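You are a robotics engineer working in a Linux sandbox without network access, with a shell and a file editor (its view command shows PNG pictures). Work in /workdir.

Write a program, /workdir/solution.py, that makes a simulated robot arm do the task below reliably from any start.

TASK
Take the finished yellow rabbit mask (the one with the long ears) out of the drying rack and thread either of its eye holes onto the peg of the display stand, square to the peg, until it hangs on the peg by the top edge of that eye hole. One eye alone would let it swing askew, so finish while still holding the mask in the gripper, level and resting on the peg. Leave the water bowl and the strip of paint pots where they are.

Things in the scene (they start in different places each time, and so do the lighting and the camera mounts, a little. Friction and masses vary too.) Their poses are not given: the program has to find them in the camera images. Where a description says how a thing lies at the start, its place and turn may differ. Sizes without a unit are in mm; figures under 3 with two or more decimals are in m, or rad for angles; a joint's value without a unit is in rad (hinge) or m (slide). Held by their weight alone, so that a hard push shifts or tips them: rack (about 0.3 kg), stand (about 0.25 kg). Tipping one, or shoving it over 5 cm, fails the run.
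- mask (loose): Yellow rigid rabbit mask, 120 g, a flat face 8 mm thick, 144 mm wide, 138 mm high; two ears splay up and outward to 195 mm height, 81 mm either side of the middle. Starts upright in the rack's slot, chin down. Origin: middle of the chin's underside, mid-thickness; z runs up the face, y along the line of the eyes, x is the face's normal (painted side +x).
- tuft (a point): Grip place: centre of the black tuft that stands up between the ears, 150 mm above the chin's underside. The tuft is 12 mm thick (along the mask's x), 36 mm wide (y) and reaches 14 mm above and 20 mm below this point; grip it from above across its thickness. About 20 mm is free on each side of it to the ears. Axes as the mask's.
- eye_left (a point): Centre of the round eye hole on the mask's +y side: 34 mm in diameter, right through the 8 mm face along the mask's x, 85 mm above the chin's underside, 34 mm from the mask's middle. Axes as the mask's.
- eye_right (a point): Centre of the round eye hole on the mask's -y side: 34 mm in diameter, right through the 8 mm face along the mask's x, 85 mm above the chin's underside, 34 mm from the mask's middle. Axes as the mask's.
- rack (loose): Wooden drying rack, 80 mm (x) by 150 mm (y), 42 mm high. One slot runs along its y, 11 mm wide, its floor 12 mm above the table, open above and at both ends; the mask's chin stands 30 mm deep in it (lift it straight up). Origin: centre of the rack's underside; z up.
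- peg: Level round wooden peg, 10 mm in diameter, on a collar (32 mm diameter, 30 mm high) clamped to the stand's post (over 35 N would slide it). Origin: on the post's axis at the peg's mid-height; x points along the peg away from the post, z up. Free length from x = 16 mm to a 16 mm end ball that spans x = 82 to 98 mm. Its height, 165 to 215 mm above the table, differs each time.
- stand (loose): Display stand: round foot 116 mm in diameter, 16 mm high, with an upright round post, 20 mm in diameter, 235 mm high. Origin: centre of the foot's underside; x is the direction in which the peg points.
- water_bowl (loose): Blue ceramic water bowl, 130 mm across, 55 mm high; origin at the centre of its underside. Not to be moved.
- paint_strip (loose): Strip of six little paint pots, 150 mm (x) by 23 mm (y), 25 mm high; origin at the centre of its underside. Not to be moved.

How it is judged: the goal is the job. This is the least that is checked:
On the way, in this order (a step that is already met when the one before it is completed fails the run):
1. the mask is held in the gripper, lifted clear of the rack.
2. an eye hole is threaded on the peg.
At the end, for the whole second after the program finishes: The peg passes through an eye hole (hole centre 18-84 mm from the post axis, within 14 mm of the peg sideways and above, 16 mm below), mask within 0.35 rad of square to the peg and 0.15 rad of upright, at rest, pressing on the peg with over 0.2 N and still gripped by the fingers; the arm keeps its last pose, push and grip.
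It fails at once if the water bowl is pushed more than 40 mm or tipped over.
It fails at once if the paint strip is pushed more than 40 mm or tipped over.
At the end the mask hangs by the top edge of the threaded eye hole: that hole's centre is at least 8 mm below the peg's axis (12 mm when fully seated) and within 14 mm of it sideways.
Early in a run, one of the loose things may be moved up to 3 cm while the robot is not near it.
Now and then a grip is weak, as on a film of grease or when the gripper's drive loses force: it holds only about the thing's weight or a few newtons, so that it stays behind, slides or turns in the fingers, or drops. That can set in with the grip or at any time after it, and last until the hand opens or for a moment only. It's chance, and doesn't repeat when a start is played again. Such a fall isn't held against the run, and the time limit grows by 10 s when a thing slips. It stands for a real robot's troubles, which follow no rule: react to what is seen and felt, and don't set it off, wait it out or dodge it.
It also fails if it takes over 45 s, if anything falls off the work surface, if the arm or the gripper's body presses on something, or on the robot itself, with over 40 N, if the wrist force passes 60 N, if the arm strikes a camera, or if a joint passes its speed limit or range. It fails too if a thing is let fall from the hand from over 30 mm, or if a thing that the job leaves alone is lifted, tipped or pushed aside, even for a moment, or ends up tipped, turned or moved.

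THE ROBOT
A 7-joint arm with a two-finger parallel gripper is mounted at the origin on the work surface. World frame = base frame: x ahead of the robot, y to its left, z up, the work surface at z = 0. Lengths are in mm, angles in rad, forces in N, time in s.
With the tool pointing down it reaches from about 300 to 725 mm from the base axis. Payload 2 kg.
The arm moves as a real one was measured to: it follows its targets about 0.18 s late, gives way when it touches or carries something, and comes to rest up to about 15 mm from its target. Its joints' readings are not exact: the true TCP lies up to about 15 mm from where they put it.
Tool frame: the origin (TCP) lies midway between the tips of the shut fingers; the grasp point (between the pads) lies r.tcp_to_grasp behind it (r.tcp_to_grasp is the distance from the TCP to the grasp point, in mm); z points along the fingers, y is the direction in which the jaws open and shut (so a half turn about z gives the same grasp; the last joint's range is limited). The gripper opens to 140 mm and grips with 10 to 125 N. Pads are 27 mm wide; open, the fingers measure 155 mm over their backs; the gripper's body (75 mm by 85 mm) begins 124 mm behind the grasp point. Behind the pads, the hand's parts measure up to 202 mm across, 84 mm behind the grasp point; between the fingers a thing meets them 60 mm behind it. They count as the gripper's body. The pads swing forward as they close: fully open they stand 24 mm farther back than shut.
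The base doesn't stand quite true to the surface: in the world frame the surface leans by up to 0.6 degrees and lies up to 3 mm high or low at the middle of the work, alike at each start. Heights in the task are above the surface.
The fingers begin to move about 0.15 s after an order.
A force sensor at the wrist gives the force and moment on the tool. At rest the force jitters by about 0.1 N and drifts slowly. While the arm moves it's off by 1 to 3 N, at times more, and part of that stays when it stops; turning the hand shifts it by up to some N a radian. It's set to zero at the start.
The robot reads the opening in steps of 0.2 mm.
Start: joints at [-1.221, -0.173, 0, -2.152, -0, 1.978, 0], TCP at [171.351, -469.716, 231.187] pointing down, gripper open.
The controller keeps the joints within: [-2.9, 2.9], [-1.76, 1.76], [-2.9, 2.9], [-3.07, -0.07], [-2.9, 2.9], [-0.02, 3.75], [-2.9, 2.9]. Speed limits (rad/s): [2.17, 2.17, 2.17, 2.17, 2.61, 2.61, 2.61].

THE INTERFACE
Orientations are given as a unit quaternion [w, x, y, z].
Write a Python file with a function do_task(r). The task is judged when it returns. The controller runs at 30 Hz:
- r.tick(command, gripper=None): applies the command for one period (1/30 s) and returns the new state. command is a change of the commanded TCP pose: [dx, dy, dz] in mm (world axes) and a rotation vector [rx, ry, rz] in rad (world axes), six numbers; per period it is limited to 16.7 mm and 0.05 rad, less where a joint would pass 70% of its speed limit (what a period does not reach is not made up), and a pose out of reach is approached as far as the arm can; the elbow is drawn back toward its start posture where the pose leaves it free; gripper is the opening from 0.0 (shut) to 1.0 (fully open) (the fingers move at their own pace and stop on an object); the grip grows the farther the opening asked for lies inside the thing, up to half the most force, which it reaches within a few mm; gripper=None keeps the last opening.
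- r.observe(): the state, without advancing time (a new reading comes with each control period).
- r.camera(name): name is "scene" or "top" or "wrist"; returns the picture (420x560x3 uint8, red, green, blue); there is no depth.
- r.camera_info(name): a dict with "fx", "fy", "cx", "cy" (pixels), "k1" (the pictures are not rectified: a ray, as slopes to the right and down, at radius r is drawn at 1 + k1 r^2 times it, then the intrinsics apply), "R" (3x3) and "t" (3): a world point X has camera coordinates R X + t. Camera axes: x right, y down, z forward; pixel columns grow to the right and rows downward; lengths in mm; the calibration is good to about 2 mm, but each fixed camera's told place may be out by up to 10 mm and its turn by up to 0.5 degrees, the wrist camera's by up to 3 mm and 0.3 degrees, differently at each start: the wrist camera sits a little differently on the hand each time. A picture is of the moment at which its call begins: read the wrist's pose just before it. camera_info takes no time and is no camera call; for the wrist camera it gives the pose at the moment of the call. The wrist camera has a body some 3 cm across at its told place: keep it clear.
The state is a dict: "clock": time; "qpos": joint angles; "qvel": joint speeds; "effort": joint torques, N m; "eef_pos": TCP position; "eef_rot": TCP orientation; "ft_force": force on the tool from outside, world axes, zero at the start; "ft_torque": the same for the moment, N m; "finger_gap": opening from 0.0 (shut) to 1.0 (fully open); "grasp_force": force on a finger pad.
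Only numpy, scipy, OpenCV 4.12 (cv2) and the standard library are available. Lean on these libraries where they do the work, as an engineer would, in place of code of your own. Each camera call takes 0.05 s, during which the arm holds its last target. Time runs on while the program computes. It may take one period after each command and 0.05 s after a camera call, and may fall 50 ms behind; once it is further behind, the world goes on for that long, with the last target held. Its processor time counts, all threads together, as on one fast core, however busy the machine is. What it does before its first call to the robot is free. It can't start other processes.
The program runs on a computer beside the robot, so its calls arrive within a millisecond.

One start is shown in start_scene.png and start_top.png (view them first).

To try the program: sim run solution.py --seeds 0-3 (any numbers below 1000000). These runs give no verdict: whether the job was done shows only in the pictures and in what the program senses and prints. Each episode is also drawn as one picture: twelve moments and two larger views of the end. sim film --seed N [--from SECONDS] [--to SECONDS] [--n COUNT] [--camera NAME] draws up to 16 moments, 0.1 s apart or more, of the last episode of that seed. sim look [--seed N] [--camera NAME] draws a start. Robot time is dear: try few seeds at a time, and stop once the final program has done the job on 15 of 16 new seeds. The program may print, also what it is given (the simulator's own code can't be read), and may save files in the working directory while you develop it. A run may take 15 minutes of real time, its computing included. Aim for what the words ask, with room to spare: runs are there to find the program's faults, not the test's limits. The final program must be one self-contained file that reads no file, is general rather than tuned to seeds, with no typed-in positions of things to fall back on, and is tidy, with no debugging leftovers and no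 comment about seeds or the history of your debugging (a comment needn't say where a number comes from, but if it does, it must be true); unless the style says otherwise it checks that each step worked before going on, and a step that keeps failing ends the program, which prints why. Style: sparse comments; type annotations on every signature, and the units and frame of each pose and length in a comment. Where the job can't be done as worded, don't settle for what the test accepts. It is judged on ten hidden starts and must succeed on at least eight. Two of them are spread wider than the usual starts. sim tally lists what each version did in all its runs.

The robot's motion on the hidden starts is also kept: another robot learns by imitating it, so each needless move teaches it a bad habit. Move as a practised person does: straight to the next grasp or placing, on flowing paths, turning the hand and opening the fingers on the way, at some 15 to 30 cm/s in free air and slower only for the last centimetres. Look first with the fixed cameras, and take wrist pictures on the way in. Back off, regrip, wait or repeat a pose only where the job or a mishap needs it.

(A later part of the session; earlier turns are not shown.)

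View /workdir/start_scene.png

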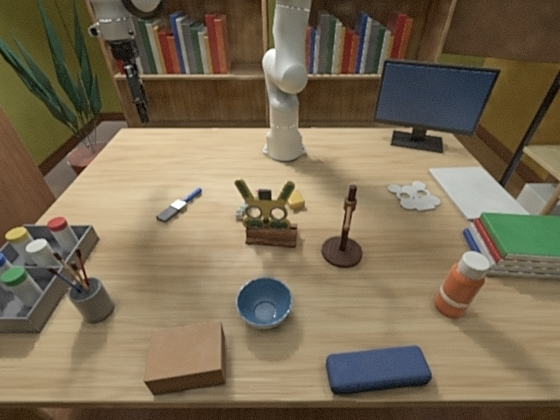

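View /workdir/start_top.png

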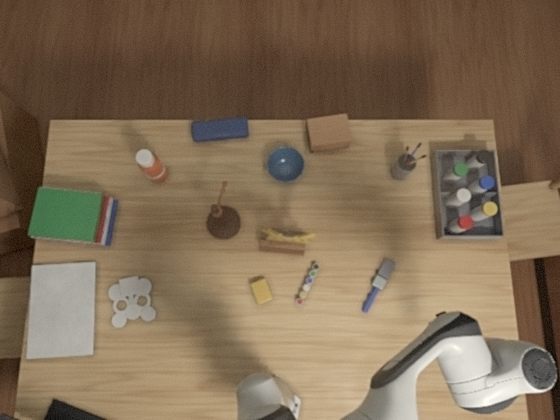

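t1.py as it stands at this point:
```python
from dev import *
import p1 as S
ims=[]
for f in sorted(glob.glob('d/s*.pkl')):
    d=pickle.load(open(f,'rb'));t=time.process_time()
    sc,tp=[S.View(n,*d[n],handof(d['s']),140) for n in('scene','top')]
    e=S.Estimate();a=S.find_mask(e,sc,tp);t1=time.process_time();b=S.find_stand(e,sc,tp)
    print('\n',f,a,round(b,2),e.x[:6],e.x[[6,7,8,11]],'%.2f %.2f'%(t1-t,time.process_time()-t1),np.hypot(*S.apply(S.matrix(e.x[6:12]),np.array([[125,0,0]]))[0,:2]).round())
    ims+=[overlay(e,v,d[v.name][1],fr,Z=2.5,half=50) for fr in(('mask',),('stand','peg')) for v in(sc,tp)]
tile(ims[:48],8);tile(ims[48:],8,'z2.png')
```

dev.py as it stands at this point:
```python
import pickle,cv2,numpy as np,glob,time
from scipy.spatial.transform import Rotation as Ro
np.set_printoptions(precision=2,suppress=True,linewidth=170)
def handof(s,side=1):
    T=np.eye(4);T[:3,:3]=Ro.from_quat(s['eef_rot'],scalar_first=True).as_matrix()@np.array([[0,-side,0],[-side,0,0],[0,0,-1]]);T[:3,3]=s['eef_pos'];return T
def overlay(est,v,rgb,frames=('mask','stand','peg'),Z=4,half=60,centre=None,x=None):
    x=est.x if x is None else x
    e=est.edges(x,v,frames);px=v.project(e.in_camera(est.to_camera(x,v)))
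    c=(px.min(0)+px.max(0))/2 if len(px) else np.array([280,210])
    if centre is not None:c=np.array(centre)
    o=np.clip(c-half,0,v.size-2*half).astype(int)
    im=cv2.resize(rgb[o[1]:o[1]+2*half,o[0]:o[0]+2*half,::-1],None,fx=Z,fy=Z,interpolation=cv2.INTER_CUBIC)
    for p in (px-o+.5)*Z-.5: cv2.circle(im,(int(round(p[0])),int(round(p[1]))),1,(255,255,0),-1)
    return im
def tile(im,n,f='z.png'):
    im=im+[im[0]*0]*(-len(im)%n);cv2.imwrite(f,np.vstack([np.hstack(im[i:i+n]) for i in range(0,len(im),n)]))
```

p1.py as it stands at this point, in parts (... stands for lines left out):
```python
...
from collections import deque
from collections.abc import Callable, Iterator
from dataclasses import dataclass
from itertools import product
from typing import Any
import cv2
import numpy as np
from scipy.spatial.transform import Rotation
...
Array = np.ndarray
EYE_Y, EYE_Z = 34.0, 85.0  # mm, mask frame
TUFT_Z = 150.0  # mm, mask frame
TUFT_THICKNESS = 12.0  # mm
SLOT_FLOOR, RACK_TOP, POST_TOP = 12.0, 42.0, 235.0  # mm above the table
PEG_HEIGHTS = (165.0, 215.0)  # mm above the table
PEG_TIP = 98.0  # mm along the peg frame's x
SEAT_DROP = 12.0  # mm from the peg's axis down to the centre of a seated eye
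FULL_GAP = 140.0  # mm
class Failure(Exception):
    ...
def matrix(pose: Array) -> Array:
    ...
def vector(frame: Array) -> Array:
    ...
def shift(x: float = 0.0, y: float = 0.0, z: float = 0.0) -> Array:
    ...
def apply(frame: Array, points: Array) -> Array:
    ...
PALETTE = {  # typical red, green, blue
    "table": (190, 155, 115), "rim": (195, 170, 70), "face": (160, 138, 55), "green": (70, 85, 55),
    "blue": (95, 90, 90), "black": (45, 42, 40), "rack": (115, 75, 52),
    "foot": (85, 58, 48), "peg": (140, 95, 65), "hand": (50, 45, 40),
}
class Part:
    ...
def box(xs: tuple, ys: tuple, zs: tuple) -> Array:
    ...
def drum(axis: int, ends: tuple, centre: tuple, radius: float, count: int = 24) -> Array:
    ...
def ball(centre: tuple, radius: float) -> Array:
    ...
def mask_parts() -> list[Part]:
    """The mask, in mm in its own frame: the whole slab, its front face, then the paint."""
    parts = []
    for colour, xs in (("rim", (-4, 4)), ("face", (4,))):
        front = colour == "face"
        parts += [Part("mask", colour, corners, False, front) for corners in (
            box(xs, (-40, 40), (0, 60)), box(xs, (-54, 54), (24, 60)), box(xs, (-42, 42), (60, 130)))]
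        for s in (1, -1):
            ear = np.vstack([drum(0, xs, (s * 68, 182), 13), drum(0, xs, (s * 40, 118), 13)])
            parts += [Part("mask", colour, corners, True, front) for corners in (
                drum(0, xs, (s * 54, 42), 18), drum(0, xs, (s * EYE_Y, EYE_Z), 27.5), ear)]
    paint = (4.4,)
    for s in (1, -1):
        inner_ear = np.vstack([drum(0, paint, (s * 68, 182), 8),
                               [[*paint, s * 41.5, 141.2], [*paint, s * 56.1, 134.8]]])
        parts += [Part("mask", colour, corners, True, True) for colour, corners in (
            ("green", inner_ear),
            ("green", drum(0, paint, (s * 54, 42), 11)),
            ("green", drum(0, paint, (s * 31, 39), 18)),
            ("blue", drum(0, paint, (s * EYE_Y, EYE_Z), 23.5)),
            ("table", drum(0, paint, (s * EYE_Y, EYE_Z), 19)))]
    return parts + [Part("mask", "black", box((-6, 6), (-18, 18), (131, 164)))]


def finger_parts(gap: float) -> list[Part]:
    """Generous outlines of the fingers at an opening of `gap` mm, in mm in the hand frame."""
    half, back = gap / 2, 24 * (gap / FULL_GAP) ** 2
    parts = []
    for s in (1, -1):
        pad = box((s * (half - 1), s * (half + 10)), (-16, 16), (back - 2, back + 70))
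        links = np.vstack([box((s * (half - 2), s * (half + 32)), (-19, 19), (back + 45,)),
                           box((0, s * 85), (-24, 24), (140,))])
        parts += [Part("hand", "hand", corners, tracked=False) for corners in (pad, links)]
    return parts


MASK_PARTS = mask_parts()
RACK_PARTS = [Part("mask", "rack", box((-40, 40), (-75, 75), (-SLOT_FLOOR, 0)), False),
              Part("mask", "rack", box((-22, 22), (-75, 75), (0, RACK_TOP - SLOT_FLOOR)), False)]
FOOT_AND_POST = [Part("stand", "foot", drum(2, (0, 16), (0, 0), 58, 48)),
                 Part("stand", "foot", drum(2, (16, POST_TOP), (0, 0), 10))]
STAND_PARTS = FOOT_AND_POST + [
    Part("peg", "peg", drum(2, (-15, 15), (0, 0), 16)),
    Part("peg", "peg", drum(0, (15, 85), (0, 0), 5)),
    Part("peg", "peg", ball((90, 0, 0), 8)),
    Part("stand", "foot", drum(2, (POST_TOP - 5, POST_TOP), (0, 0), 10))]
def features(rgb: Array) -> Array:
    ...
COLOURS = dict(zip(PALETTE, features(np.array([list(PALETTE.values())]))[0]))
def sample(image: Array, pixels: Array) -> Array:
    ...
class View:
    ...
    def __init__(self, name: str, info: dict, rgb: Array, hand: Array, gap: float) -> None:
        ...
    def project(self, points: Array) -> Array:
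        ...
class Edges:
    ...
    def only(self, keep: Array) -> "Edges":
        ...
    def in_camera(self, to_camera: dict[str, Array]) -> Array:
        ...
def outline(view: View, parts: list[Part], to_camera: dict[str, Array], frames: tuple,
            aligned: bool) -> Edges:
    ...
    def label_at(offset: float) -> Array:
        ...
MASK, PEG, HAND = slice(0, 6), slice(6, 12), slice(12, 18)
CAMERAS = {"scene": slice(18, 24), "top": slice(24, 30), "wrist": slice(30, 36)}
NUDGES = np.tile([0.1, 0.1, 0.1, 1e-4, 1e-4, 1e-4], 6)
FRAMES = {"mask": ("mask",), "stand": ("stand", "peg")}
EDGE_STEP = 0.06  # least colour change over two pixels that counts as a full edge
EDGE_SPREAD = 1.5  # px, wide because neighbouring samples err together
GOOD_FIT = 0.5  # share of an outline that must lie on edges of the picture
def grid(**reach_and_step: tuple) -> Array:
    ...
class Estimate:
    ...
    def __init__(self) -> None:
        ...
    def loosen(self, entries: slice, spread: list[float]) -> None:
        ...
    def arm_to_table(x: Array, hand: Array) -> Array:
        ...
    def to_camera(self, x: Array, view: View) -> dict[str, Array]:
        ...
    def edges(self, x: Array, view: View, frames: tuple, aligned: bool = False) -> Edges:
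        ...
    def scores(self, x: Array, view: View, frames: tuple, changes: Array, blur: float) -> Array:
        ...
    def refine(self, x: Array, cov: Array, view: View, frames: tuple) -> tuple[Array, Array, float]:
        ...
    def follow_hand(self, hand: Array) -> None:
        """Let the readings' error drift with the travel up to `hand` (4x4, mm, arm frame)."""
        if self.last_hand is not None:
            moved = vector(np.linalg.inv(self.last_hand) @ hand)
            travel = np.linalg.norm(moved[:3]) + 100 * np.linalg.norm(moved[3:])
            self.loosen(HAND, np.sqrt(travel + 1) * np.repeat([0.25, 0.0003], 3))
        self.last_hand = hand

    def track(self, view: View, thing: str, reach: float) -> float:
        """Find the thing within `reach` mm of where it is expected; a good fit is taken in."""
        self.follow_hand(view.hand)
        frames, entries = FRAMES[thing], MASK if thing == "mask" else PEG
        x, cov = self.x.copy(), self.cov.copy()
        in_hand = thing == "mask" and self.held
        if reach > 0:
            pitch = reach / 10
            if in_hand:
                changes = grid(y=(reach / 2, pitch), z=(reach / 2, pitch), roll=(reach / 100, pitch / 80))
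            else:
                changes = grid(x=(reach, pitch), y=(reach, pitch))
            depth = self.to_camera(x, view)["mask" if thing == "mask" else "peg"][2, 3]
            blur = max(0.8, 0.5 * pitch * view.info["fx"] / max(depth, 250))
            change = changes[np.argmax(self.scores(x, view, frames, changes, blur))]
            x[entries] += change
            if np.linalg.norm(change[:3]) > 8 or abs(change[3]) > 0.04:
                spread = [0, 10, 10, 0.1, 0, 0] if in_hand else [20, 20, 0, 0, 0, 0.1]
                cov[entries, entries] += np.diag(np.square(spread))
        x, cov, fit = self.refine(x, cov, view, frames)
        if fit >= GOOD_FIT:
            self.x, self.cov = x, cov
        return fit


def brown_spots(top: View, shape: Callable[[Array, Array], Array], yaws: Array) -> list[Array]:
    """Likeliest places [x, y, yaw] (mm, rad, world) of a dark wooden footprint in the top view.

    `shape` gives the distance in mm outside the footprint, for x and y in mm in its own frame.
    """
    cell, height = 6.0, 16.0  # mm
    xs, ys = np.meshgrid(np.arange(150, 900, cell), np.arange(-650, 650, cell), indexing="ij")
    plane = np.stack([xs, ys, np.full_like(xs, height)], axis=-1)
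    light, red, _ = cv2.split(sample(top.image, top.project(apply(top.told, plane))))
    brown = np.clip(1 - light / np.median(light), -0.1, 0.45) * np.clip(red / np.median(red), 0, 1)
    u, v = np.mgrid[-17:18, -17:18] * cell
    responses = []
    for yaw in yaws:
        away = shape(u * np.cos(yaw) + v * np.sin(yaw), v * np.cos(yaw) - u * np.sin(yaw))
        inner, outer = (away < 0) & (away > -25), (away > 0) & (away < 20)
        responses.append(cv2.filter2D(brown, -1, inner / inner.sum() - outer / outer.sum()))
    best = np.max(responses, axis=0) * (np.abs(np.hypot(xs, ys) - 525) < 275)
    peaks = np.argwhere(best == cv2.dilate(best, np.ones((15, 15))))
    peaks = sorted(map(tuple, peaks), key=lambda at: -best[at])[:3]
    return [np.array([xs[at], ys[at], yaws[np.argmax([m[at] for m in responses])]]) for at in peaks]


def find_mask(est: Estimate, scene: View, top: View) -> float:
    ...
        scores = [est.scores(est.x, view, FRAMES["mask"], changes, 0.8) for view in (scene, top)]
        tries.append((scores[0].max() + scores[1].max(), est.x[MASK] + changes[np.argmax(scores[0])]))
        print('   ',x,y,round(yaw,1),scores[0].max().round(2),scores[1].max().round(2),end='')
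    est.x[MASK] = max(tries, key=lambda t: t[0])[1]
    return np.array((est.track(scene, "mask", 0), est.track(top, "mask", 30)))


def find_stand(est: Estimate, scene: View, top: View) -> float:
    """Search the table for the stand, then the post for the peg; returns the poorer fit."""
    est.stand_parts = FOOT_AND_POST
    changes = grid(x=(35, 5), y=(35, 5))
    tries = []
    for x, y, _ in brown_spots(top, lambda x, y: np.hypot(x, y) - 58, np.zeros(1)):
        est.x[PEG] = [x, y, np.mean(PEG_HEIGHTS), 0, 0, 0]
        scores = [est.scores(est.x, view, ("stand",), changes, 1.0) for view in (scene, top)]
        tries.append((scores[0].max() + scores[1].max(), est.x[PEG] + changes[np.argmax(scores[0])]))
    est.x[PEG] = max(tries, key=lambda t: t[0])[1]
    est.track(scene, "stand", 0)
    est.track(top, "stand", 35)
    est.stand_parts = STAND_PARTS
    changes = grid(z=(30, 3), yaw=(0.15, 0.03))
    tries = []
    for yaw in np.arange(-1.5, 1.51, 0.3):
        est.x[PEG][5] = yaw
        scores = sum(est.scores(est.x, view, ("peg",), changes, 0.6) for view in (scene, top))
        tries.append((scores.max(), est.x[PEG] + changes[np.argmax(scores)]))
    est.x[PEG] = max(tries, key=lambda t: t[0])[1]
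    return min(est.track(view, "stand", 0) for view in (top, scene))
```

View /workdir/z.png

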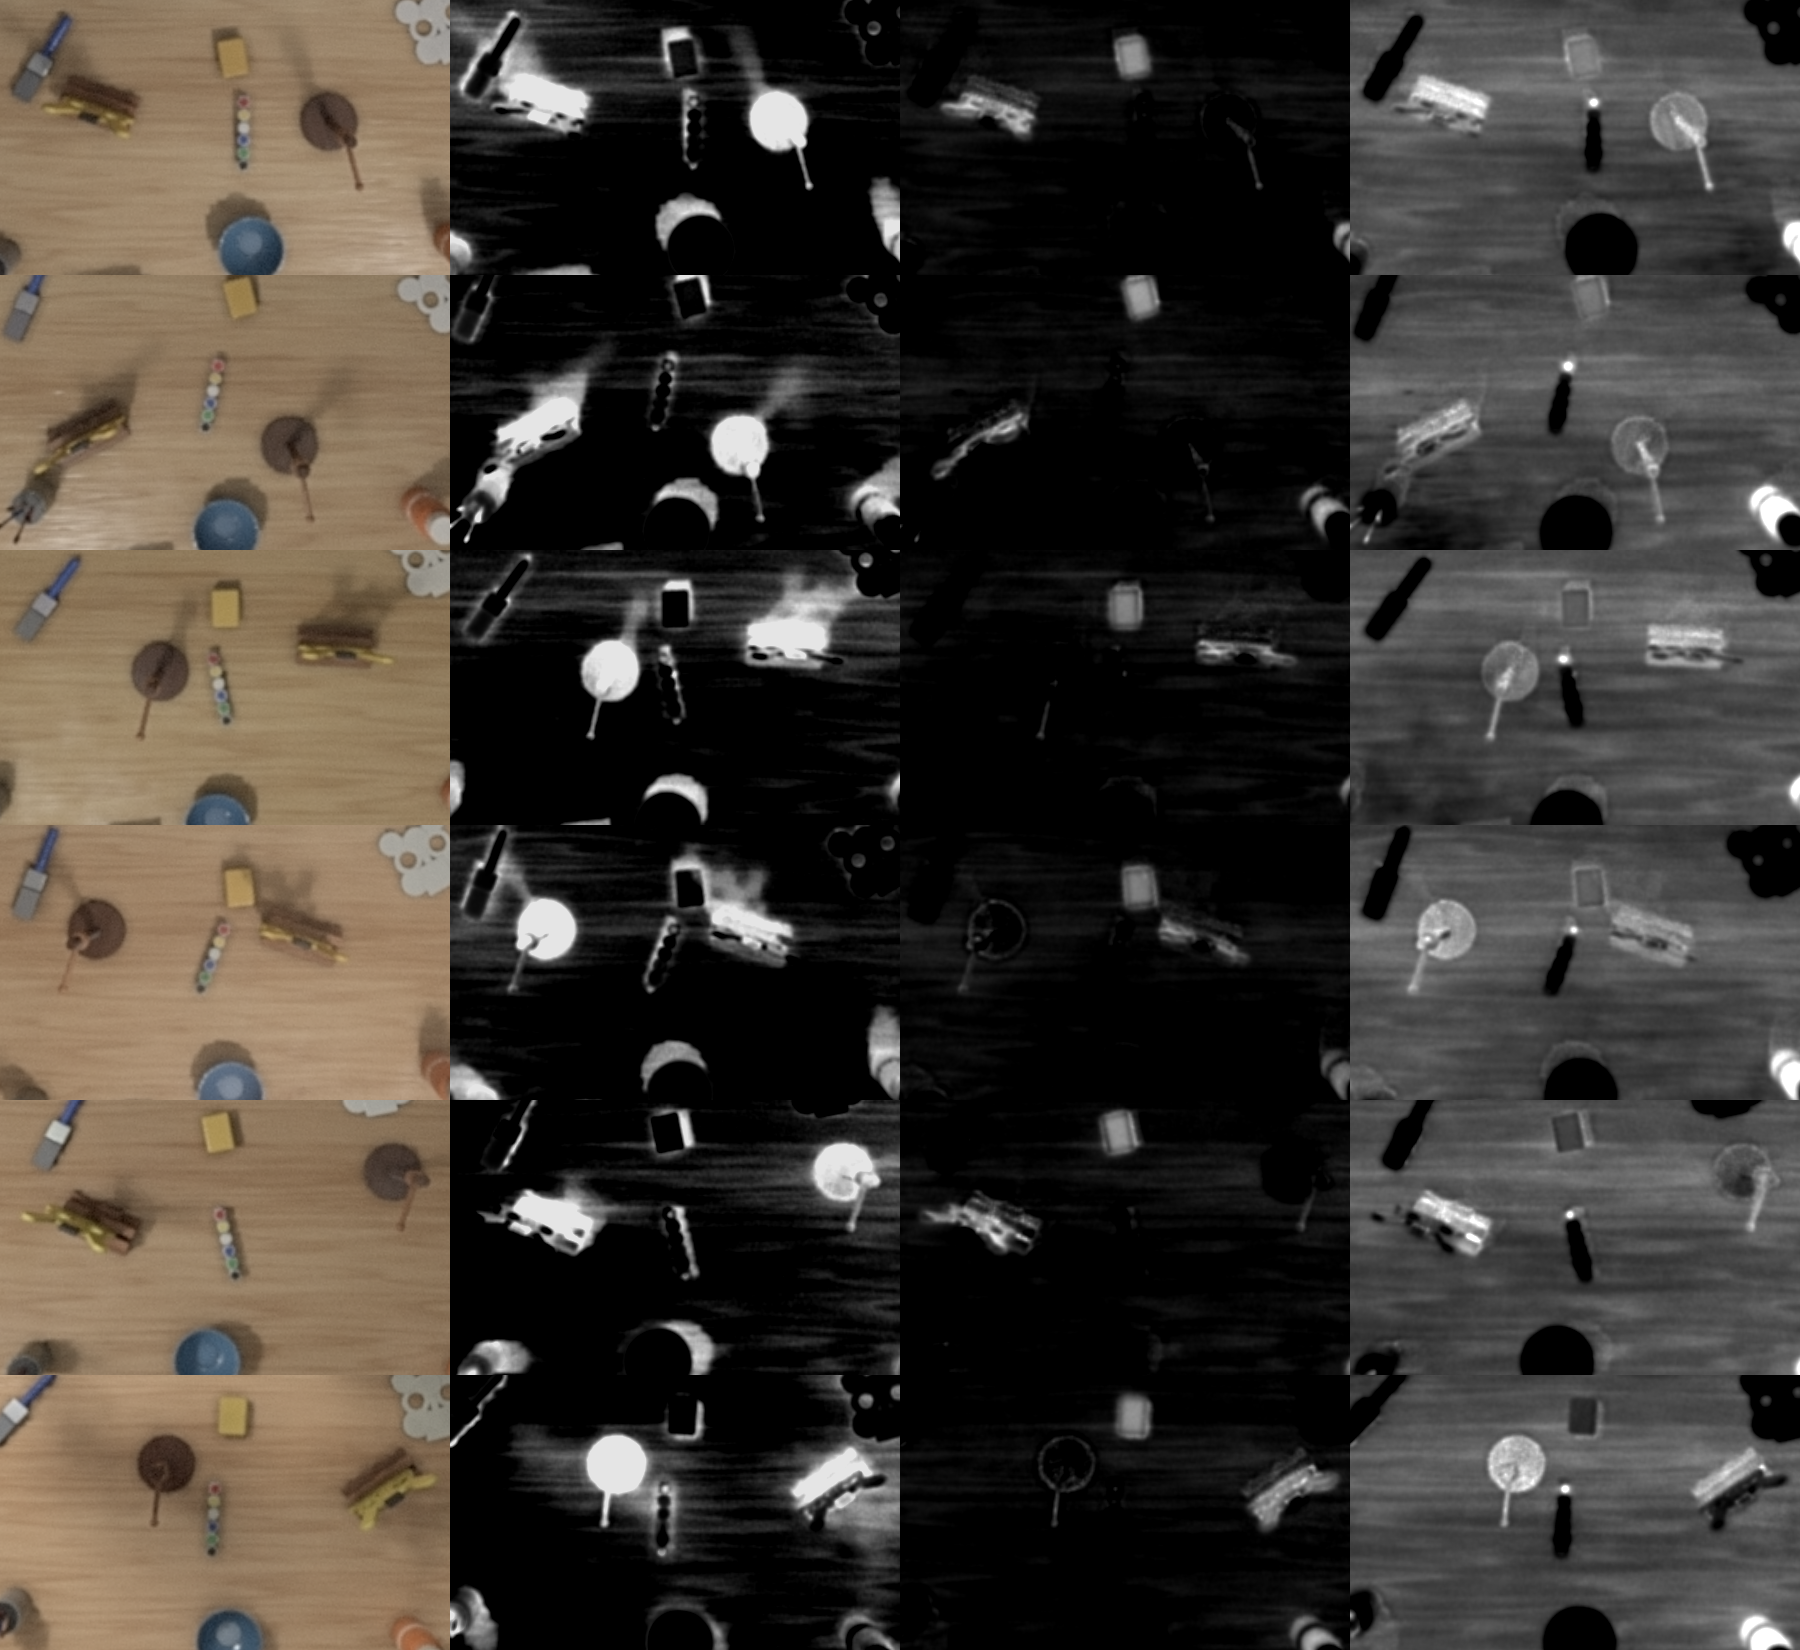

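```bash
cd /workdir; python3 - <<'E'
s=open('p1.py').read()
a=s.index('def brown_spots');b=s.index('def find_stand')
s=s[:a]+'''def footprints(top: View, thing: str) -> list[Array]:
    """Likeliest places [x, y, yaw] (mm, rad, world) of the mask's rack or the stand's foot."""
    cell, height = 6.0, 16.0  # mm
    xs, ys = np.meshgrid(np.arange(150, 900, cell), np.arange(-650, 650, cell), indexing="ij")
    plane = sample(top.image, top.project(apply(top.told, np.dstack([xs, ys, np.full_like(xs, height)]))))
    light, red, yellow = cv2.split(plane / np.median(plane, axis=(0, 1)))
    u, v = np.mgrid[-17:18, -17:18] * cell
    if thing == "mask":
        signal, yaws = np.clip(red + yellow - 2, 0, 0.6), np.arange(-1.5, 1.51, 0.1)
        outside = [np.maximum(np.abs(u * np.cos(a) + v * np.sin(a)) - 40,
                              np.abs(v * np.cos(a) - u * np.sin(a)) - 80) for a in yaws]
    else:
        signal, yaws = np.clip(1 - light, 0, 0.45) * np.clip(red, 0, 1), np.zeros(1)
        outside = [np.hypot(u, v) - 58]
    bands = [(away < 0, (away > 0) & (away < 20)) for away in outside]
    responses = np.array([cv2.filter2D(signal, -1, a / a.sum() - b / b.sum()) for a, b in bands])
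    best = responses.max(axis=0) * (np.abs(np.hypot(xs, ys) - 525) < 275)
    peaks = np.argwhere(best == cv2.dilate(best, np.ones((15, 15))))
    peaks = sorted(map(tuple, peaks), key=lambda at: -best[at])[:3]
    return [np.array([xs[i, j], ys[i, j], yaws[np.argmax(responses[:, i, j])]]) for i, j in peaks]


def find_mask(est: Estimate, scene: View, top: View) -> float:
    """Search the table for the mask in its rack; returns the fit in the better view."""
    changes = grid(x=(45, 5), y=(45, 5), yaw=(0.15, 0.15))
    tries = []
    for x, y, yaw in footprints(top, "mask"):
        est.x[MASK] = [x, y, SLOT_FLOOR, 0, 0, yaw]
        scores = [est.scores(est.x, view, FRAMES["mask"], changes, 0.8) for view in (scene, top)]
        tries.append((scores[0].max() + scores[1].max(), est.x[MASK] + changes[np.argmax(scores[1])]))
        print('   ',x,y,round(yaw,1),scores[0].max().round(2),scores[1].max().round(2),end='')
    est.x[MASK] = max(tries, key=lambda t: t[0])[1]
    return np.array((est.track(top, "mask", 0), est.track(scene, "mask", 35)))


'''+s[b:]
s=s.replace('brown_spots(top, lambda x, y: np.hypot(x, y) - 58, np.zeros(1))','footprints(top, "stand")')
open('p1.py','w').write(s)
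E
OMP_NUM_THREADS=1 python3 t1.py
cat > t3.py <<'E'
from dev import *
import p1 as S
d=pickle.load(open('d/s03.pkl','rb'));log,p=pickle.load(open('ex.pkl','rb'))
sc,tp=[S.View(n,*d[n],handof(d['s']),140) for n in('scene','top')]
e=S.Estimate();S.find_stand(e,sc,tp);S.find_mask(e,sc,tp);ims=[];print()
for k,th in [(0,'mask'),(1,'mask'),(2,'mask'),(3,'mask'),(4,'mask'),(5,'stand'),(6,'stand')]:
    d=p[k];t=time.process_time();v=S.View('wrist',*d['wrist'],handof(d['s']),140*d['s']['finger_gap']);t1=time.process_time()
    f=e.track(v,th,40);print(k,round(f,2),'%.3f %.3f'%(t1-t,time.process_time()-t1),e.x[:6],e.x[[6,7,8,11]],e.x[12:15],e.x[15:18]*57,e.x[30:33])
    ims.append(overlay(e,v,d['wrist'][1],S.FRAMES[th],Z=2,half=125))
im=d['wrist'][1][...,::-1].copy();tc=e.to_camera(e.x,v)
for q in S.finger_parts(v.gap): cv2.polylines(im,[cv2.convexHull(v.project(S.apply(tc['hand'],q.corners)).astype('i4'))],True,(0,255,0))
ims.append(cv2.resize(im,(500,500)))
tile(ims,4,'z.png')
E
OMP_NUM_THREADS=1 python3 t3.py
```

View /workdir/z.png

```text
    516.0 274.0 0.1 0.71 0.55    318.0 -14.0 1.5 0.09 0.13    594.0 -470.0 0.1 0.13 0.09
 d/s00.pkl [0.7  0.77] 0.89 [507.05 298.67  11.99   0.     0.     0.12] [ 490.   -143.32  167.35    0.19] 0.25 0.27 624.0
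    462.0 -212.0 0.1 0.62 0.45    330.0 40.0 1.5 0.08 0.19    564.0 562.0 1.5 0.12 0.12
 d/s01.pkl [0.74 0.71] 0.8 [ 467.16 -209.93   11.93    0.      0.     -0.02] [529.7  354.52 205.1   -0.06] 0.23 0.28 741.0
    504.0 274.0 -0.3 0.66 0.34    306.0 -20.0 1.4 0.12 0.16    582.0 544.0 1.5 0.16 0.23
 d/s02.pkl [0.67 0.71] 0.79 [494.68 280.66  11.85  -0.    -0.    -0.23] [ 594.6  -149.37  196.86   -0.36] 0.23 0.28 737.0
    498.0 -176.0 0.0 0.64 0.49    714.0 352.0 -0.8 0.11 0.18    330.0 -44.0 -1.5 0.06 0.17
 d/s03.pkl [0.74 0.66] 0.76 [ 499.67 -171.48   11.93    0.     -0.     -0.07] [527.88 215.48 192.91  -0.24] 0.23 0.28 675.0
    504.0 -266.0 -0.4 0.63 0.48    282.0 16.0 -1.5 0.13 0.15    600.0 244.0 -0.1 0.12 0.13
 d/s04.pkl [0.85 0.76] 0.65 [ 512.98 -258.86   11.99    0.      0.     -0.47] [587.93 232.69 209.1   -0.35] 0.23 0.28 731.0
    582.0 202.0 -0.6 0.68 0.51    342.0 -2.0 -1.1 0.09 0.1    648.0 -464.0 -0.1 0.17 0.12
 d/s05.pkl [0.68 0.77] 0.89 [602.44 227.43  12.15   0.     0.01  -0.63] [ 543.33 -157.92  207.79   -0.24] 0.23 0.27 691.0
    444.0 280.0 0.0 0.71 0.47    378.0 16.0 1.1 0.1 0.11    684.0 412.0 -1.1 0.11 0.15
 d/s06.pkl [0.8  0.72] 0.86 [443.84 261.27  11.95  -0.    -0.     0.  ] [ 499.76 -102.56  216.84   -0.1 ] 0.23 0.27 635.0
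    384.0 -224.0 -0.1 0.44 0.56    690.0 388.0 -1.5 0.1 0.21    372.0 -32.0 -1.4 0.05 0.2
 d/s07.pkl [0.84 0.54] 0.72 [ 372.54 -229.88   12.06    0.     -0.01   -0.1 ] [511.73 345.35 189.23   0.17] 0.22 0.28 733.0
    468.0 310.0 0.6 0.55 0.49    360.0 10.0 1.5 0.1 0.16    414.0 -140.0 -1.1 0.36 0.09
 d/s08.pkl [0.85 0.66] 0.77 [481.69 305.68  11.98  -0.     0.01   0.63] [ 428.62 -115.5   173.73   -0.09] 0.22 0.25 567.0
    438.0 -50.0 0.1 0.71 0.43    276.0 -26.0 1.2 0.12 0.16    576.0 550.0 1.4 0.15 0.11
 d/s09.pkl [0.78 0.75] 0.79 [423.74 -45.94  11.96   0.    -0.01   0.11] [481.95 157.37 211.05   0.34] 0.21 0.26 632.0
    618.0 238.0 0.0 0.47 0.35    678.0 424.0 -1.5 0.1 0.08    438.0 -644.0 0.0 0.08 0.13
 d/s10.pkl [0.45 0.6 ] 0.84 [638.86 267.48  12.07  -0.     0.    -0.31] [ 405.27 -259.34  205.21    0.28] 0.20 0.23 571.0
    372.0 304.0 -0.3 0.75 0.5    294.0 -2.0 -1.1 0.11 0.12    702.0 382.0 -1.5 0.11 0.15
 d/s11.pkl [0.93 0.83] 0.81 [368.35 297.74  11.95  -0.    -0.    -0.37] [428.16 -65.17 178.83  -0.28] 0.19 0.19 557.0
    408.0 -254.0 -0.1 0.69 0.43    348.0 40.0 -1.5 0.08 0.12    660.0 244.0 1.1 0.38 0.19
 d/s12.pkl [0.77 0.67] 0.75 [ 393.86 -266.7    11.97    0.      0.     -0.07] [580.97 244.56 184.86  -0.36] 0.17 0.17 726.0
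    492.0 -248.0 -0.5 0.46 0.45    342.0 -20.0 1.4 0.11 0.16    414.0 238.0 -1.5 0.05 0.18
 d/s13.pkl [0.55 0.66] 0.72 [ 485.31 -281.08   11.98   -0.      0.     -0.42] [396.55 332.79 178.44  -0.31] 0.16 0.19 594.0
    564.0 -272.0 0.4 0.56 0.38    294.0 28.0 -1.4 0.06 0.15    702.0 376.0 -0.8 0.11 0.12
 d/s14.pkl [0.67 0.57] 0.9 [ 560.86 -264.54   12.27   -0.      0.01    0.53] [589.16 126.9  201.86   0.19] 0.16 0.18 728.0
    450.0 142.0 -0.6 0.42 0.48    510.0 -272.0 0.8 0.15 0.12    330.0 16.0 -1.5 0.11 0.22
 d/s15.pkl [0.87 0.65] 0.73 [465.19 153.67  11.98  -0.    -0.01  -0.67] [ 488.92 -266.91  206.94   -0.12] 0.15 0.17 675.0
    474.0 208.0 0.0 0.69 0.45    324.0 -2.0 1.5 0.14 0.18    564.0 562.0 1.5 0.12 0.11
 d/s16.pkl [0.7  0.77] 0.85 [480.76 193.69  11.95  -0.    -0.    -0.03] [ 484.74 -210.04  212.61    0.11] 0.17 0.17 640.0
    576.0 -182.0 0.5 0.67 0.6    378.0 4.0 -1.5 0.09 0.16    684.0 412.0 -0.6 0.12 0.19
 d/s17.pkl [0.79 0.73] 0.88 [ 590.9  -186.87   11.96   -0.      0.      0.46] [533.15 173.35 198.08   0.31] 0.15 0.17 686.0
    462.0 -128.0 -1.0 0.27 0.29    384.0 22.0 -1.5 0.1 0.11    552.0 304.0 -0.1 0.17 0.11
 d/s18.pkl [0.36 0.5 ] 0.84 [ 452.61 -137.52   12.03    0.     -0.01   -0.88] [543.69 288.11 211.73   0.06] 0.15 0.18 731.0
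    468.0 -86.0 0.1 0.68 0.45    288.0 4.0 1.5 0.19 0.12    684.0 412.0 -1.1 0.09 0.14
 d/s19.pkl [0.58 0.76] 0.8 [448.93 -68.31  11.94   0.    -0.     0.04] [467.81 179.1  198.47   0.04] 0.15 0.17 621.0
    468.0 148.0 -0.3 0.57 0.34    396.0 22.0 1.4 0.19 0.21    684.0 412.0 -1.2 0.11 0.15
 d/s20.pkl [0.74 0.57] 0.81 [455.43 129.18  11.96   0.    -0.01  -0.35] [ 450.04 -265.97  167.43   -0.34] 0.15 0.18 646.0
    546.0 -350.0 0.1 0.7 0.44    336.0 -56.0 1.2 0.06 0.17    378.0 514.0 1.4 0.07 0.14
 d/s21.pkl [0.76 0.72] 0.74 [ 536.54 -337.96   12.     -0.     -0.      0.12] [410.2  210.41 166.38   0.43] 0.15 0.17 586.0
    384.0 16.0 -1.5 0.09 0.2    456.0 -254.0 -0.4 0.53 0.46    678.0 424.0 -1.0 0.1 0.34
 d/s22.pkl [0.62 0.65] 0.9 [ 455.92 -241.37   12.01    0.      0.     -0.36] [487.44 214.96 180.52   0.28] 0.15 0.17 657.0
    444.0 220.0 0.0 0.53 0.46    360.0 -2.0 -1.5 0.11 0.17    372.0 520.0 1.5 0.04 0.22
 d/s23.pkl [0.82 0.53] 0.83 [437.8  223.2   11.97  -0.    -0.    -0.01] [ 487.58 -122.98  184.91   -0.23] 0.14 0.17 628.0
    498.0 -176.0 0.0 0.6 0.52    714.0 352.0 -0.8 0.11 0.21    330.0 -44.0 -1.5 0.07 0.18
0 0.78 0.004 0.018 [ 502.97 -178.67   11.9    -0.      0.     -0.02] [529.4  213.95 186.19  -0.21] [-0.21  1.67 -0.69] [ 0.11  0.02 -0.03] [ 0.01  0.07 -0.01]
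1 0.73 0.004 0.028 [ 504.52 -178.46   11.91   -0.     -0.01   -0.03] [529.54 213.72 186.22  -0.21] [ 0.42  1.65 -0.68] [ 0.48  0.64 -0.08] [-0.05  0.05  0.1 ]
2 0.73 0.006 0.031 [ 504.96 -178.33   11.91   -0.     -0.02   -0.03] [529.57 213.71 186.23  -0.21] [-0.54  1.29 -1.57] [ 0.55  0.67 -0.15] [-0.2   0.04  0.07]
3 0.7 0.006 0.019 [ 504.5  -178.34   11.92   -0.     -0.01   -0.03] [529.54 213.72 186.23  -0.21] [-1.59  0.49 -2.64] [ 0.52  0.77 -0.22] [-0.03  0.03  0.15]
4 0.58 0.005 0.018 [ 503.95 -178.19   11.91   -0.     -0.01   -0.03] [529.49 213.76 186.23  -0.21] [-1.39 -0.19 -5.14] [ 0.55  0.84 -0.25] [ 0.28  0.08 -0.02]
5 0.88 0.005 0.021 [ 498.79 -176.41   11.96   -0.     -0.01   -0.03] [550.55 207.89 189.67  -0.28] [-6.62  1.4  -4.4 ] [ 0.82  1.38 -0.2 ] [ 0.27  0.16 -0.14]
6 0.81 0.005 0.021 [ 498.71 -176.5    12.05   -0.     -0.01   -0.03] [550.27 207.7  191.79  -0.28] [-7.42  2.25 -1.71] [ 0.74  1.43 -0.23] [ 0.22  0.16 -0.13]
```

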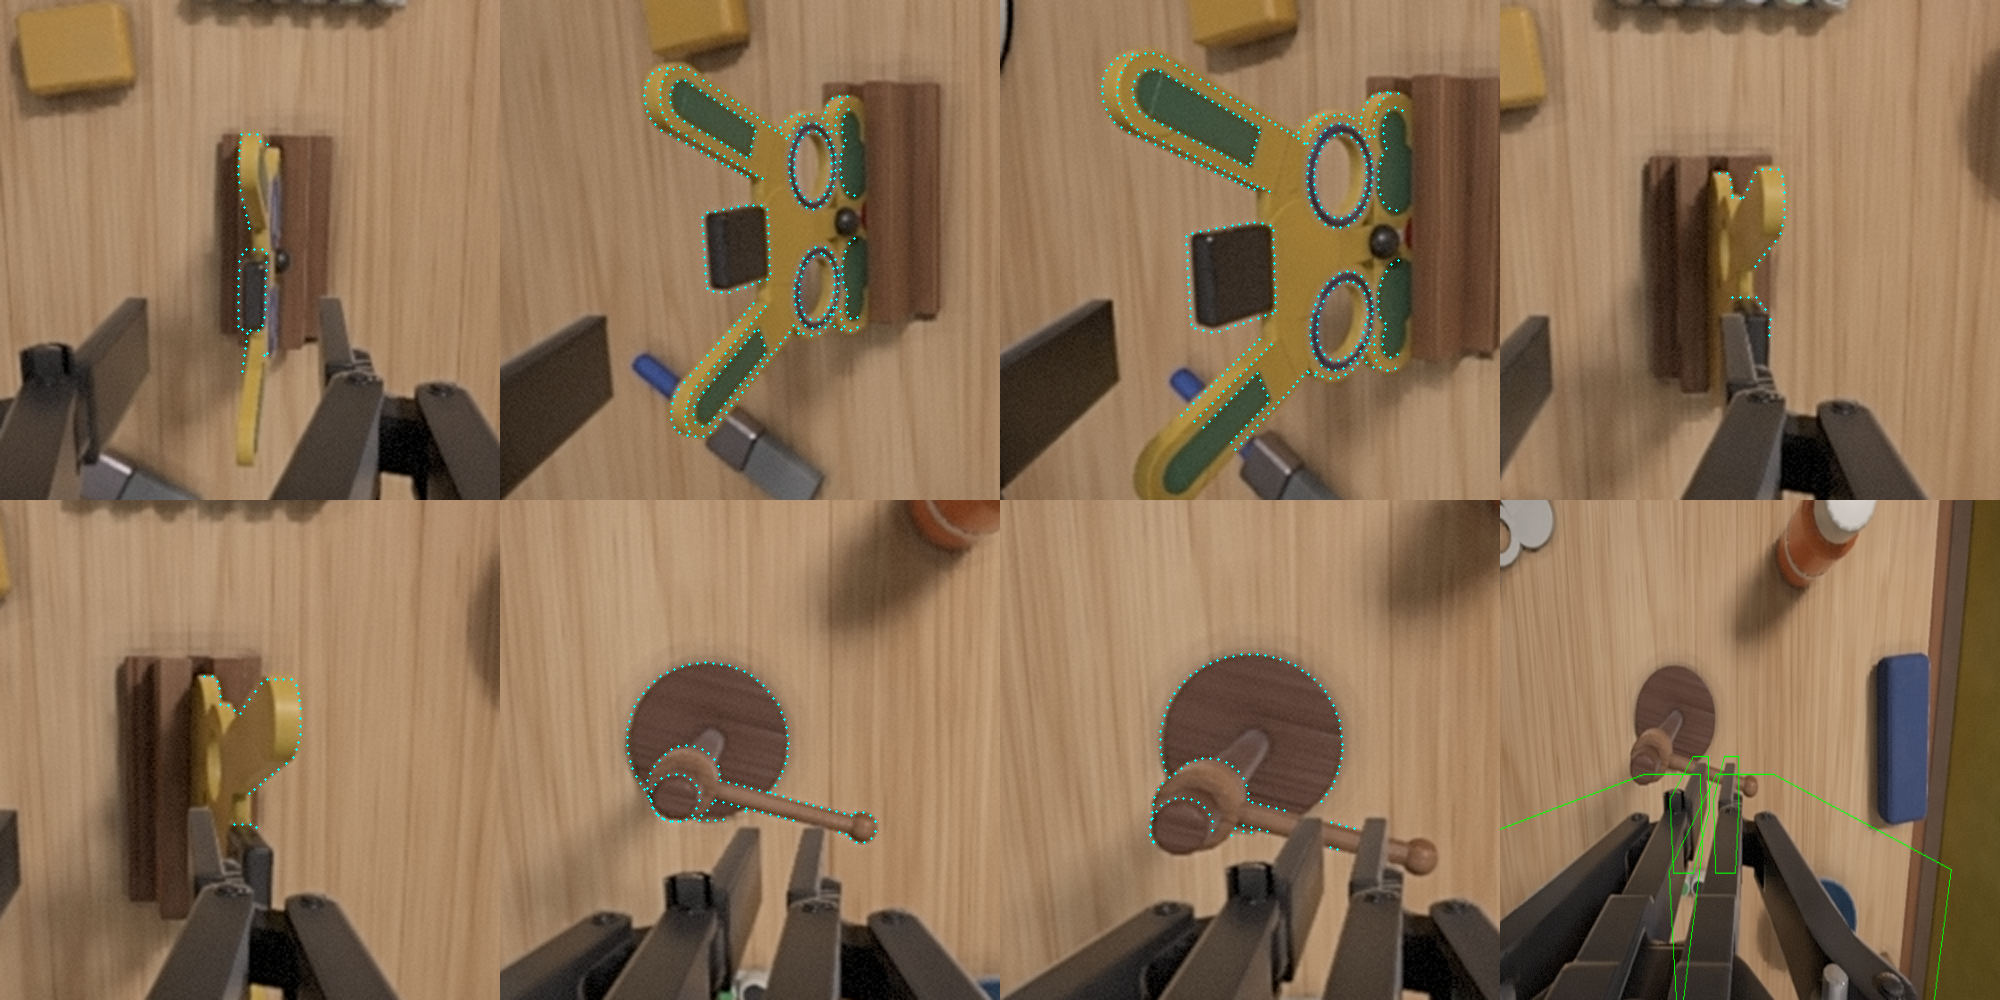

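```bash
cd /workdir; python3 - <<'E'
s=open('p1.py').read()
a=s.index('def find_mask');b=s.index('def find_stand')
s=s[:a]+'''def find_mask(est: Estimate, scene: View, top: View) -> float:
    """Search the table for the mask in its rack; returns the fit in the better view."""
    changes = grid(x=(42, 6), y=(42, 6), yaw=(0.13, 0.13))
    tries = []
    for (x, y, yaw), turn in product(footprints(top, "mask"), (-0.39, 0, 0.39)):
        est.x[MASK] = [x, y, SLOT_FLOOR, 0, 0, yaw + turn]
        scores = [est.scores(est.x, view, FRAMES["mask"], changes, 1.0) for view in (scene, top)]
        tries.append((scores[0].max() + scores[1].max(), est.x[MASK] + changes[np.argmax(scores[1])]))
    est.x[MASK] = max(tries, key=lambda t: t[0])[1]
    return max(est.track(top, "mask", 0), est.track(scene, "mask", 35))


'''+s[b:]
s=s.replace('''(-19, 19), (back + 45,)),
                           box((0, s * 85), (-24, 24), (140,))''','''(-16, 16), (back + 62,)),
                           box((s * 5, s * 75), (-22, 22), (140,))''')
s=s.replace('box((-6, 6), (-18, 18), (131, 164))','box((-5.6, 5.6), (-17.6, 17.6), (131, 163.6))')
s=s.replace('''    def track(self''','''    def hand(self, read: Array) -> Array:
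        """The hand in the table frame from its pose in the arm frame, 4x4 in mm."""
        return self.arm_to_table(self.x, read) @ read

    def reading(self, hand: Array) -> Array:
        """The inverse of hand()."""
        return shift(*hand[:3, 3] - self.x[HAND][:3]) @ np.linalg.inv(matrix(self.x[HAND] * [0, 0, 0, 1, 1, 1])) \\
            @ shift(*-hand[:3, 3]) @ hand

    def set_held(self, held: bool, read: Array) -> None:
        """Move the mask's pose into the hand frame or back; `read` is 4x4, mm, arm frame."""
        self.follow_hand(read)
        states = np.vstack([self.x, self.x + np.diag(NUDGES)])
        hand = self.arm_to_table(states, read) @ read
        if held:
            pose = vector(np.linalg.inv(hand) @ matrix(states[:, MASK])) * [0, 1, 1, 1, 0, 0]
        else:
            pose = vector(hand @ matrix(states[:, MASK])) * [1, 1, 0, 0, 0, 1] + [0, 0, SLOT_FLOOR, 0, 0, 0]
        states[:, MASK] = pose
        slope = (states[1:] - states[0]).T / NUDGES
        self.x, self.cov, self.held = states[0], slope @ self.cov @ slope.T, held
        self.loosen(MASK, [0.5, 1, 1, 0.01, 0.004, 0.004] if held else [8, 8, 1, 0.02, 0.04, 0.05])

    def track(self''')
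open('p1.py','w').write(s)
E
cat > p2.py <<'E'


# ---------------------------------------------------------------- motion

PERIOD = 1 / 30  # s
LAG = 6  # periods by which the arm trails its target
FAST, MEDIUM, SLOW = 270.0, 150.0, 70.0  # mm/s
TURN_RATE = 1.1  # rad/s
MAX_PUSH = 20.0  # N
SHOULDER = np.array([0.0, 0.0, 333.0])  # mm, arm frame
WRIST_ABOVE, WRIST_BEHIND, WRIST_REACH = WRIST_Z, 88.0, 700.0  # mm: TCP to wrist; shoulder to wrist


def within_reach(hand: Array) -> Array:
    """Lean the hand (4x4, mm, table frame) about its TCP as far as a long reach needs."""
    outward = hand[:3, 3] * [1, 1, 0] / np.hypot(*hand[:2, 3])
    leans = Rotation.from_rotvec(np.outer(np.linspace(0, 0.3, 61), np.cross(outward, [0, 0, 1])))
    wrists = hand[:3, 3] + leans.apply(WRIST_ABOVE * hand[:3, 2] - WRIST_BEHIND * outward)
    too_far = np.linalg.norm(wrists - SHOULDER, axis=1) > WRIST_REACH
    leaned = hand.copy()
    leaned[:3, :3] = leans[min(int(too_far.sum()), 60)].as_matrix() @ hand[:3, :3]
    return leaned


class Arm:
    """Leads a marker toward goals, smooths its path and makes the arm follow that path."""

    def __init__(self, r: Any) -> None:
        self.r = r
        self.state = r.observe()
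        self.opening: float | None = None
        self.forces: deque = deque(maxlen=5)
        self.set_side(1)

    def set_side(self, side: int) -> None:
        """Choose the half turn of the tool that puts the wrist camera on the hand's +y or -y."""
        self.side = side
        self.tool_to_hand = np.array([[0, -side, 0], [-side, 0, 0], [0, 0, -1.0]])
        self.marker = vector(self.hand())  # mm and rad, arm frame
        self.trail = deque([self.marker] * 14, maxlen=14)
        self.path = deque([self.marker] * (LAG + 1), maxlen=LAG + 1)
        self.owed = np.zeros(6)  # mm and rad not yet commanded
        self.time = self.r.observe()["clock"]

    def hand(self) -> Array:
        """The hand's pose as read, 4x4 in mm, arm frame."""
        frame = shift(*self.state["eef_pos"])
        tool = Rotation.from_quat(self.state["eef_rot"], scalar_first=True)
        frame[:3, :3] = tool.as_matrix() @ self.tool_to_hand
        return frame

    def gap(self) -> float:
        """The finger opening in mm."""
        return FULL_GAP * self.state["finger_gap"]

    def force(self) -> Array:
        """The smoothed force on the tool in N, world axes."""
        return np.mean(self.forces, axis=0)

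    def look(self, name: str) -> View:
        self.state = self.r.observe()
        info = self.r.camera_info(name)
        return View(name, info, self.r.camera(name), self.hand(), self.gap())

    def halt(self) -> None:
        """Bring the marker back to where the smoothed path has got to."""
        self.marker = self.path[-1]
        self.trail.extend([self.marker] * len(self.trail))

    def step(self, goal: Array, speed: float, sink: float | None = None) -> bool:
        """One period toward `goal` (pose in mm and rad, arm frame) at `speed` mm/s.

        `sink`, in mm per period, takes over the height. Returns whether the marker has arrived.
        """
        due = int(np.clip(round((self.r.observe()["clock"] - self.time) / PERIOD) + 1, 1, 4))
        self.time = max(self.time + due * PERIOD, self.r.observe()["clock"])
        for _ in range(due):
            left = goal - self.marker
            periods = max(np.linalg.norm(left[:3]) / speed, np.linalg.norm(left[3:]) / TURN_RATE) / PERIOD
            self.marker = self.marker + left / max(periods, 1.0)
            self.trail.append(self.marker)
            smooth = np.average(self.trail, axis=0, weights=np.hanning(len(self.trail) + 2)[1:-1])
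            self.owed += difference(matrix(smooth), matrix(self.path[-1]))
            self.path.append(smooth)
        self.owed += 0.1 * np.clip(difference(matrix(self.path[0]), self.hand()), -MAX_ERROR, MAX_ERROR)
        if sink is not None:
            self.owed[2] = -sink
        command = self.owed / max(1.0, np.linalg.norm(self.owed[:3]) / 14, np.linalg.norm(self.owed[3:]) / 0.048)
        self.owed = self.owed - command
        self.state = self.r.tick(command, self.opening)
        self.forces.append(self.state["ft_force"])
        if np.linalg.norm(self.force()) > MAX_PUSH:
            raise Failure("the hand ran into something")
        return periods <= 1.0


MAX_ERROR = np.repeat([12.0, 0.06], 3)  # mm, rad


def difference(a: Array, b: Array) -> Array:
    """The move [mm, rotation vector in rad] from b to a, both 4x4, along their parent's axes."""
    return np.r_[a[:3, 3] - b[:3, 3], Rotation.from_matrix(a[:3, :3] @ b[:3, :3].T).as_rotvec()]


# ---------------------------------------------------------------- the job

OPEN_GAP = 48.0  # mm
GRIP_Z = TUFT_Z - 4  # mm, mask frame: where the grasp point goes
CRUISE_Z = POST_TOP + 50  # mm, TCP above the table
GATE_X, HANG_X = PEG_TIP + 20, 50.0  # mm, the eye along the peg frame's x
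PRESS = 2.5  # N


class Slip(Exception):
    """The mask is not, or no longer, well held."""


class Job:
    def __init__(self, r: Any) -> None:
        self.arm, self.est = Arm(r), Estimate()
        self.grip = shift(z=GRIP_Z - r.tcp_to_grasp)  # the hand in the mask frame, mm
        self.watch: Iterator = iter(())
        self.seen = {"mask": -np.inf, "stand": -np.inf}  # s, last good wrist picture

    def now(self) -> float:
        return self.arm.state["clock"]

    def hand(self) -> Array:
        """The hand, 4x4 in mm, table frame."""
        return self.est.hand(self.arm.hand())

    def mask(self) -> Array:
        """The mask, 4x4 in mm, table frame."""
        pose = matrix(self.est.x[MASK])
        return self.hand() @ pose if self.est.held else pose

    def eye(self) -> Array:
        """The centre of the eye under the wrist camera, in mm in the peg frame."""
        eye = self.mask() @ shift(y=self.arm.side * EYE_Y, z=EYE_Z)
        return (np.linalg.inv(matrix(self.est.x[PEG])) @ eye)[:3, 3]

    def over_tuft(self, height: float) -> Array:
        """The hand `height` mm above its grip on the racked mask, 4x4 in mm, table frame."""
        goal = matrix(self.est.x[MASK]) @ self.grip
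        return shift(z=height) @ matrix(vector(goal) * [1, 1, 1, 0, 0, 1])

    def eye_at(self, x: float, y: float, z: float) -> Array:
        """The hand (4x4, mm, table frame) that has the eye at x, y, z mm in the peg frame."""
        eye = matrix(self.est.x[MASK]) @ shift(y=self.arm.side * EYE_Y, z=EYE_Z)
        target = matrix(self.est.x[PEG]) @ shift(x, y, z)
        hand = within_reach(target @ np.linalg.inv(eye))
        return shift(*target[:3, 3] - (hand @ eye)[:3, 3]) @ hand

    def step(self, goal: Array, speed: float, sink: float | None = None) -> bool:
        """One period toward the hand pose `goal` (4x4, mm, table frame), then a bit of watching."""
        arrived = self.arm.step(vector(self.est.reading(goal)), speed, sink)
        if self.est.held and self.arm.gap() < TUFT_THICKNESS - 5:
            raise Slip("the mask left the fingers")
        next(self.watch, None)
        return arrived

    def move(self, goal: Callable[[], Array], speed: float,
             until: Callable[[], bool] = lambda: True, what: str = "") -> None:
        """Head for `goal` (hand, 4x4, mm, table frame) at `speed` mm/s and stay `until` true."""
        while not self.step(goal(), speed):
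            pass
        deadline = self.now() + 3.0
        while not until():
            if self.now() > deadline:
                raise Failure(f"could not {what}")
            self.step(goal(), speed)

    def pause(self, seconds: float) -> Iterator:
        end = self.now() + seconds
        yield
        while self.now() < end:
            yield

    def track(self, view: View, thing: str, reach: float) -> bool:
        """Look for the thing within `reach` mm of where it is expected."""
        found = self.est.track(view, thing, reach) >= GOOD_FIT
        if found and view.name == "wrist":
            self.seen[thing] = self.now()
        return found

    def survey(self) -> None:
        """Find both things with the fixed cameras and choose how to turn the hand."""
        for _ in range(3):
            self.est = Estimate()
            scene, top = self.arm.look("scene"), self.arm.look("top")
            if find_mask(self.est, scene, top) >= GOOD_FIT and find_stand(self.est, scene, top) >= GOOD_FIT:
                break
        else:
            raise Failure("could not find the mask and the stand")
        mask, peg = self.est.x[MASK], self.est.x[PEG]
        side = -1 if (np.linalg.inv(matrix(peg)) @ matrix(mask))[1, 3] > 0 else 1
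        last_joint = [side * (np.arctan2(p[1], p[0]) - p[5]) + np.pi / 2 for p in (mask, peg)]
        self.arm.set_side(side if max(last_joint) < 2.75 else -side)
        self.est.last_hand = None

    def watch_rack(self) -> Iterator:
        """Wrist pictures of the mask on the way in."""
        while True:
            away = self.hand()[:3, 3] - self.over_tuft(0)[:3, 3]
            if np.hypot(*away[:2]) < 110 and away[2] > 15:
                self.track(self.arm.look("wrist"), "mask", 20 if self.now() - self.seen["mask"] < 1 else 55)
                yield from self.pause(0.25)
            else:
                yield

    def watch_carry(self) -> Iterator:
        """Pictures of the held mask and, once it is in sight, of the stand."""
        while True:
            view = self.arm.look("wrist")
            self.est.loosen(MASK, [0, 0.5, 0.5, 0.005, 0, 0])
            self.track(view, "mask", 0)
            if abs(self.eye()[1]) < 130:
                yield
                self.track(view, "stand", 12 if self.now() - self.seen["stand"] < 1 else 40)
            yield from self.pause(0.15)
            self.track(self.arm.look("scene"), "mask", 20)
            yield from self.pause(0.15)

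    def approach(self) -> None:
        start, end = vector(self.hand()), vector(self.over_tuft(0))
        length = np.linalg.norm((end - start)[:2])
        self.arm.opening = OPEN_GAP / FULL_GAP
        self.watch = self.watch_rack()
        for share in (min(90 / length, 0.4), max(1 - 45 / length, 0.6)):
            point = start + share * (end - start)
            point[2] = CRUISE_Z
            self.move(lambda: matrix(point), FAST)

    def grasp(self) -> None:
        self.move(lambda: self.over_tuft(80), MEDIUM, lambda: self.now() - self.seen["mask"] < 1.0,
                  "see the mask from the wrist")
        self.move(lambda: self.over_tuft(25), MEDIUM)
        self.move(lambda: self.over_tuft(0), SLOW,
                  lambda: np.all(np.abs(np.linalg.inv(self.over_tuft(0)) @ self.hand())[:3, 3] < [2, 4, 5]),
                  "reach the tuft")
        self.arm.opening = 0.0
        goal = self.over_tuft(0)
        self.track(self.arm.look("scene"), "stand", 40)
        self.move(lambda: goal, SLOW, lambda: self.arm.state["grasp_force"] > 20, "grip the tuft")
        self.est.set_held(True, self.arm.hand())

    def lift(self) -> None:
        above = shift(z=RACK_TOP - SLOT_FLOOR + 32) @ self.hand()
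        self.watch = self.watch_carry()
        self.move(lambda: above, MEDIUM)

    def thread(self) -> None:
        x, y, _ = self.eye()
        bend = np.sign(y) * min(abs(y), 110 if self.arm.side * y < 0 else 180)
        if x < GATE_X + 60:
            self.move(lambda: self.eye_at(GATE_X + 15, bend, 0), FAST)
        self.move(lambda: self.eye_at(GATE_X + 12, 0.25 * bend, 0), MEDIUM)
        self.move(lambda: self.eye_at(GATE_X, 0, 0), SLOW,
                  lambda: np.hypot(*self.eye()[1:]) < 3 and self.now() - self.seen["stand"] < 0.8,
                  "line the eye up with the peg")
        self.move(lambda: self.eye_at(72, 0, 0), SLOW)
        self.move(lambda: self.eye_at(HANG_X, 0, 5 - SEAT_DROP), SLOW,
                  lambda: self.eye()[0] < HANG_X + 6, "slide the mask along the peg")

    def seat(self) -> None:
        free = self.arm.force()[2]
        for _ in range(75):
            push = self.arm.force()[2] - free
            self.step(self.eye_at(HANG_X, 0, -SEAT_DROP), SLOW, np.clip(0.15 * (PRESS - push), -0.4, 0.4))


def do_task(r: Any) -> None:
    job = Job(r)
    try:
        job.survey()
        job.approach()
        job.grasp()
        job.lift()
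        job.thread()
        job.seat()
    except (Failure, Slip) as failure:
        print(f"Stopped: {failure}.")
E
python3 - <<'E'
import numpy as np
def fk(q):
    a=[0,0,0,82.5,-82.5,0,88];d=[333,0,316,0,384,0,0];al=[0,-1,1,1,-1,1,1];T=np.eye(4)
    for i in range(7):
        c,s=np.cos(q[i]),np.sin(q[i]);ca,sa=np.cos(al[i]*np.pi/2),np.sin(al[i]*np.pi/2)
        T=T@np.array([[c,-s,0,a[i]],[s*ca,c*ca,-sa,-d[i]*sa],[s*sa,c*sa,ca,d[i]*ca],[0,0,0,1]])
    return T
print(fk([-1.221,-0.1743,0,-2.15076,0,1.97825,0])[:3,3]-[171.53,-470.15,232.08])
E
```

```text
[-2.31188275e-01  5.77928575e-01  3.50863546e+02]
```

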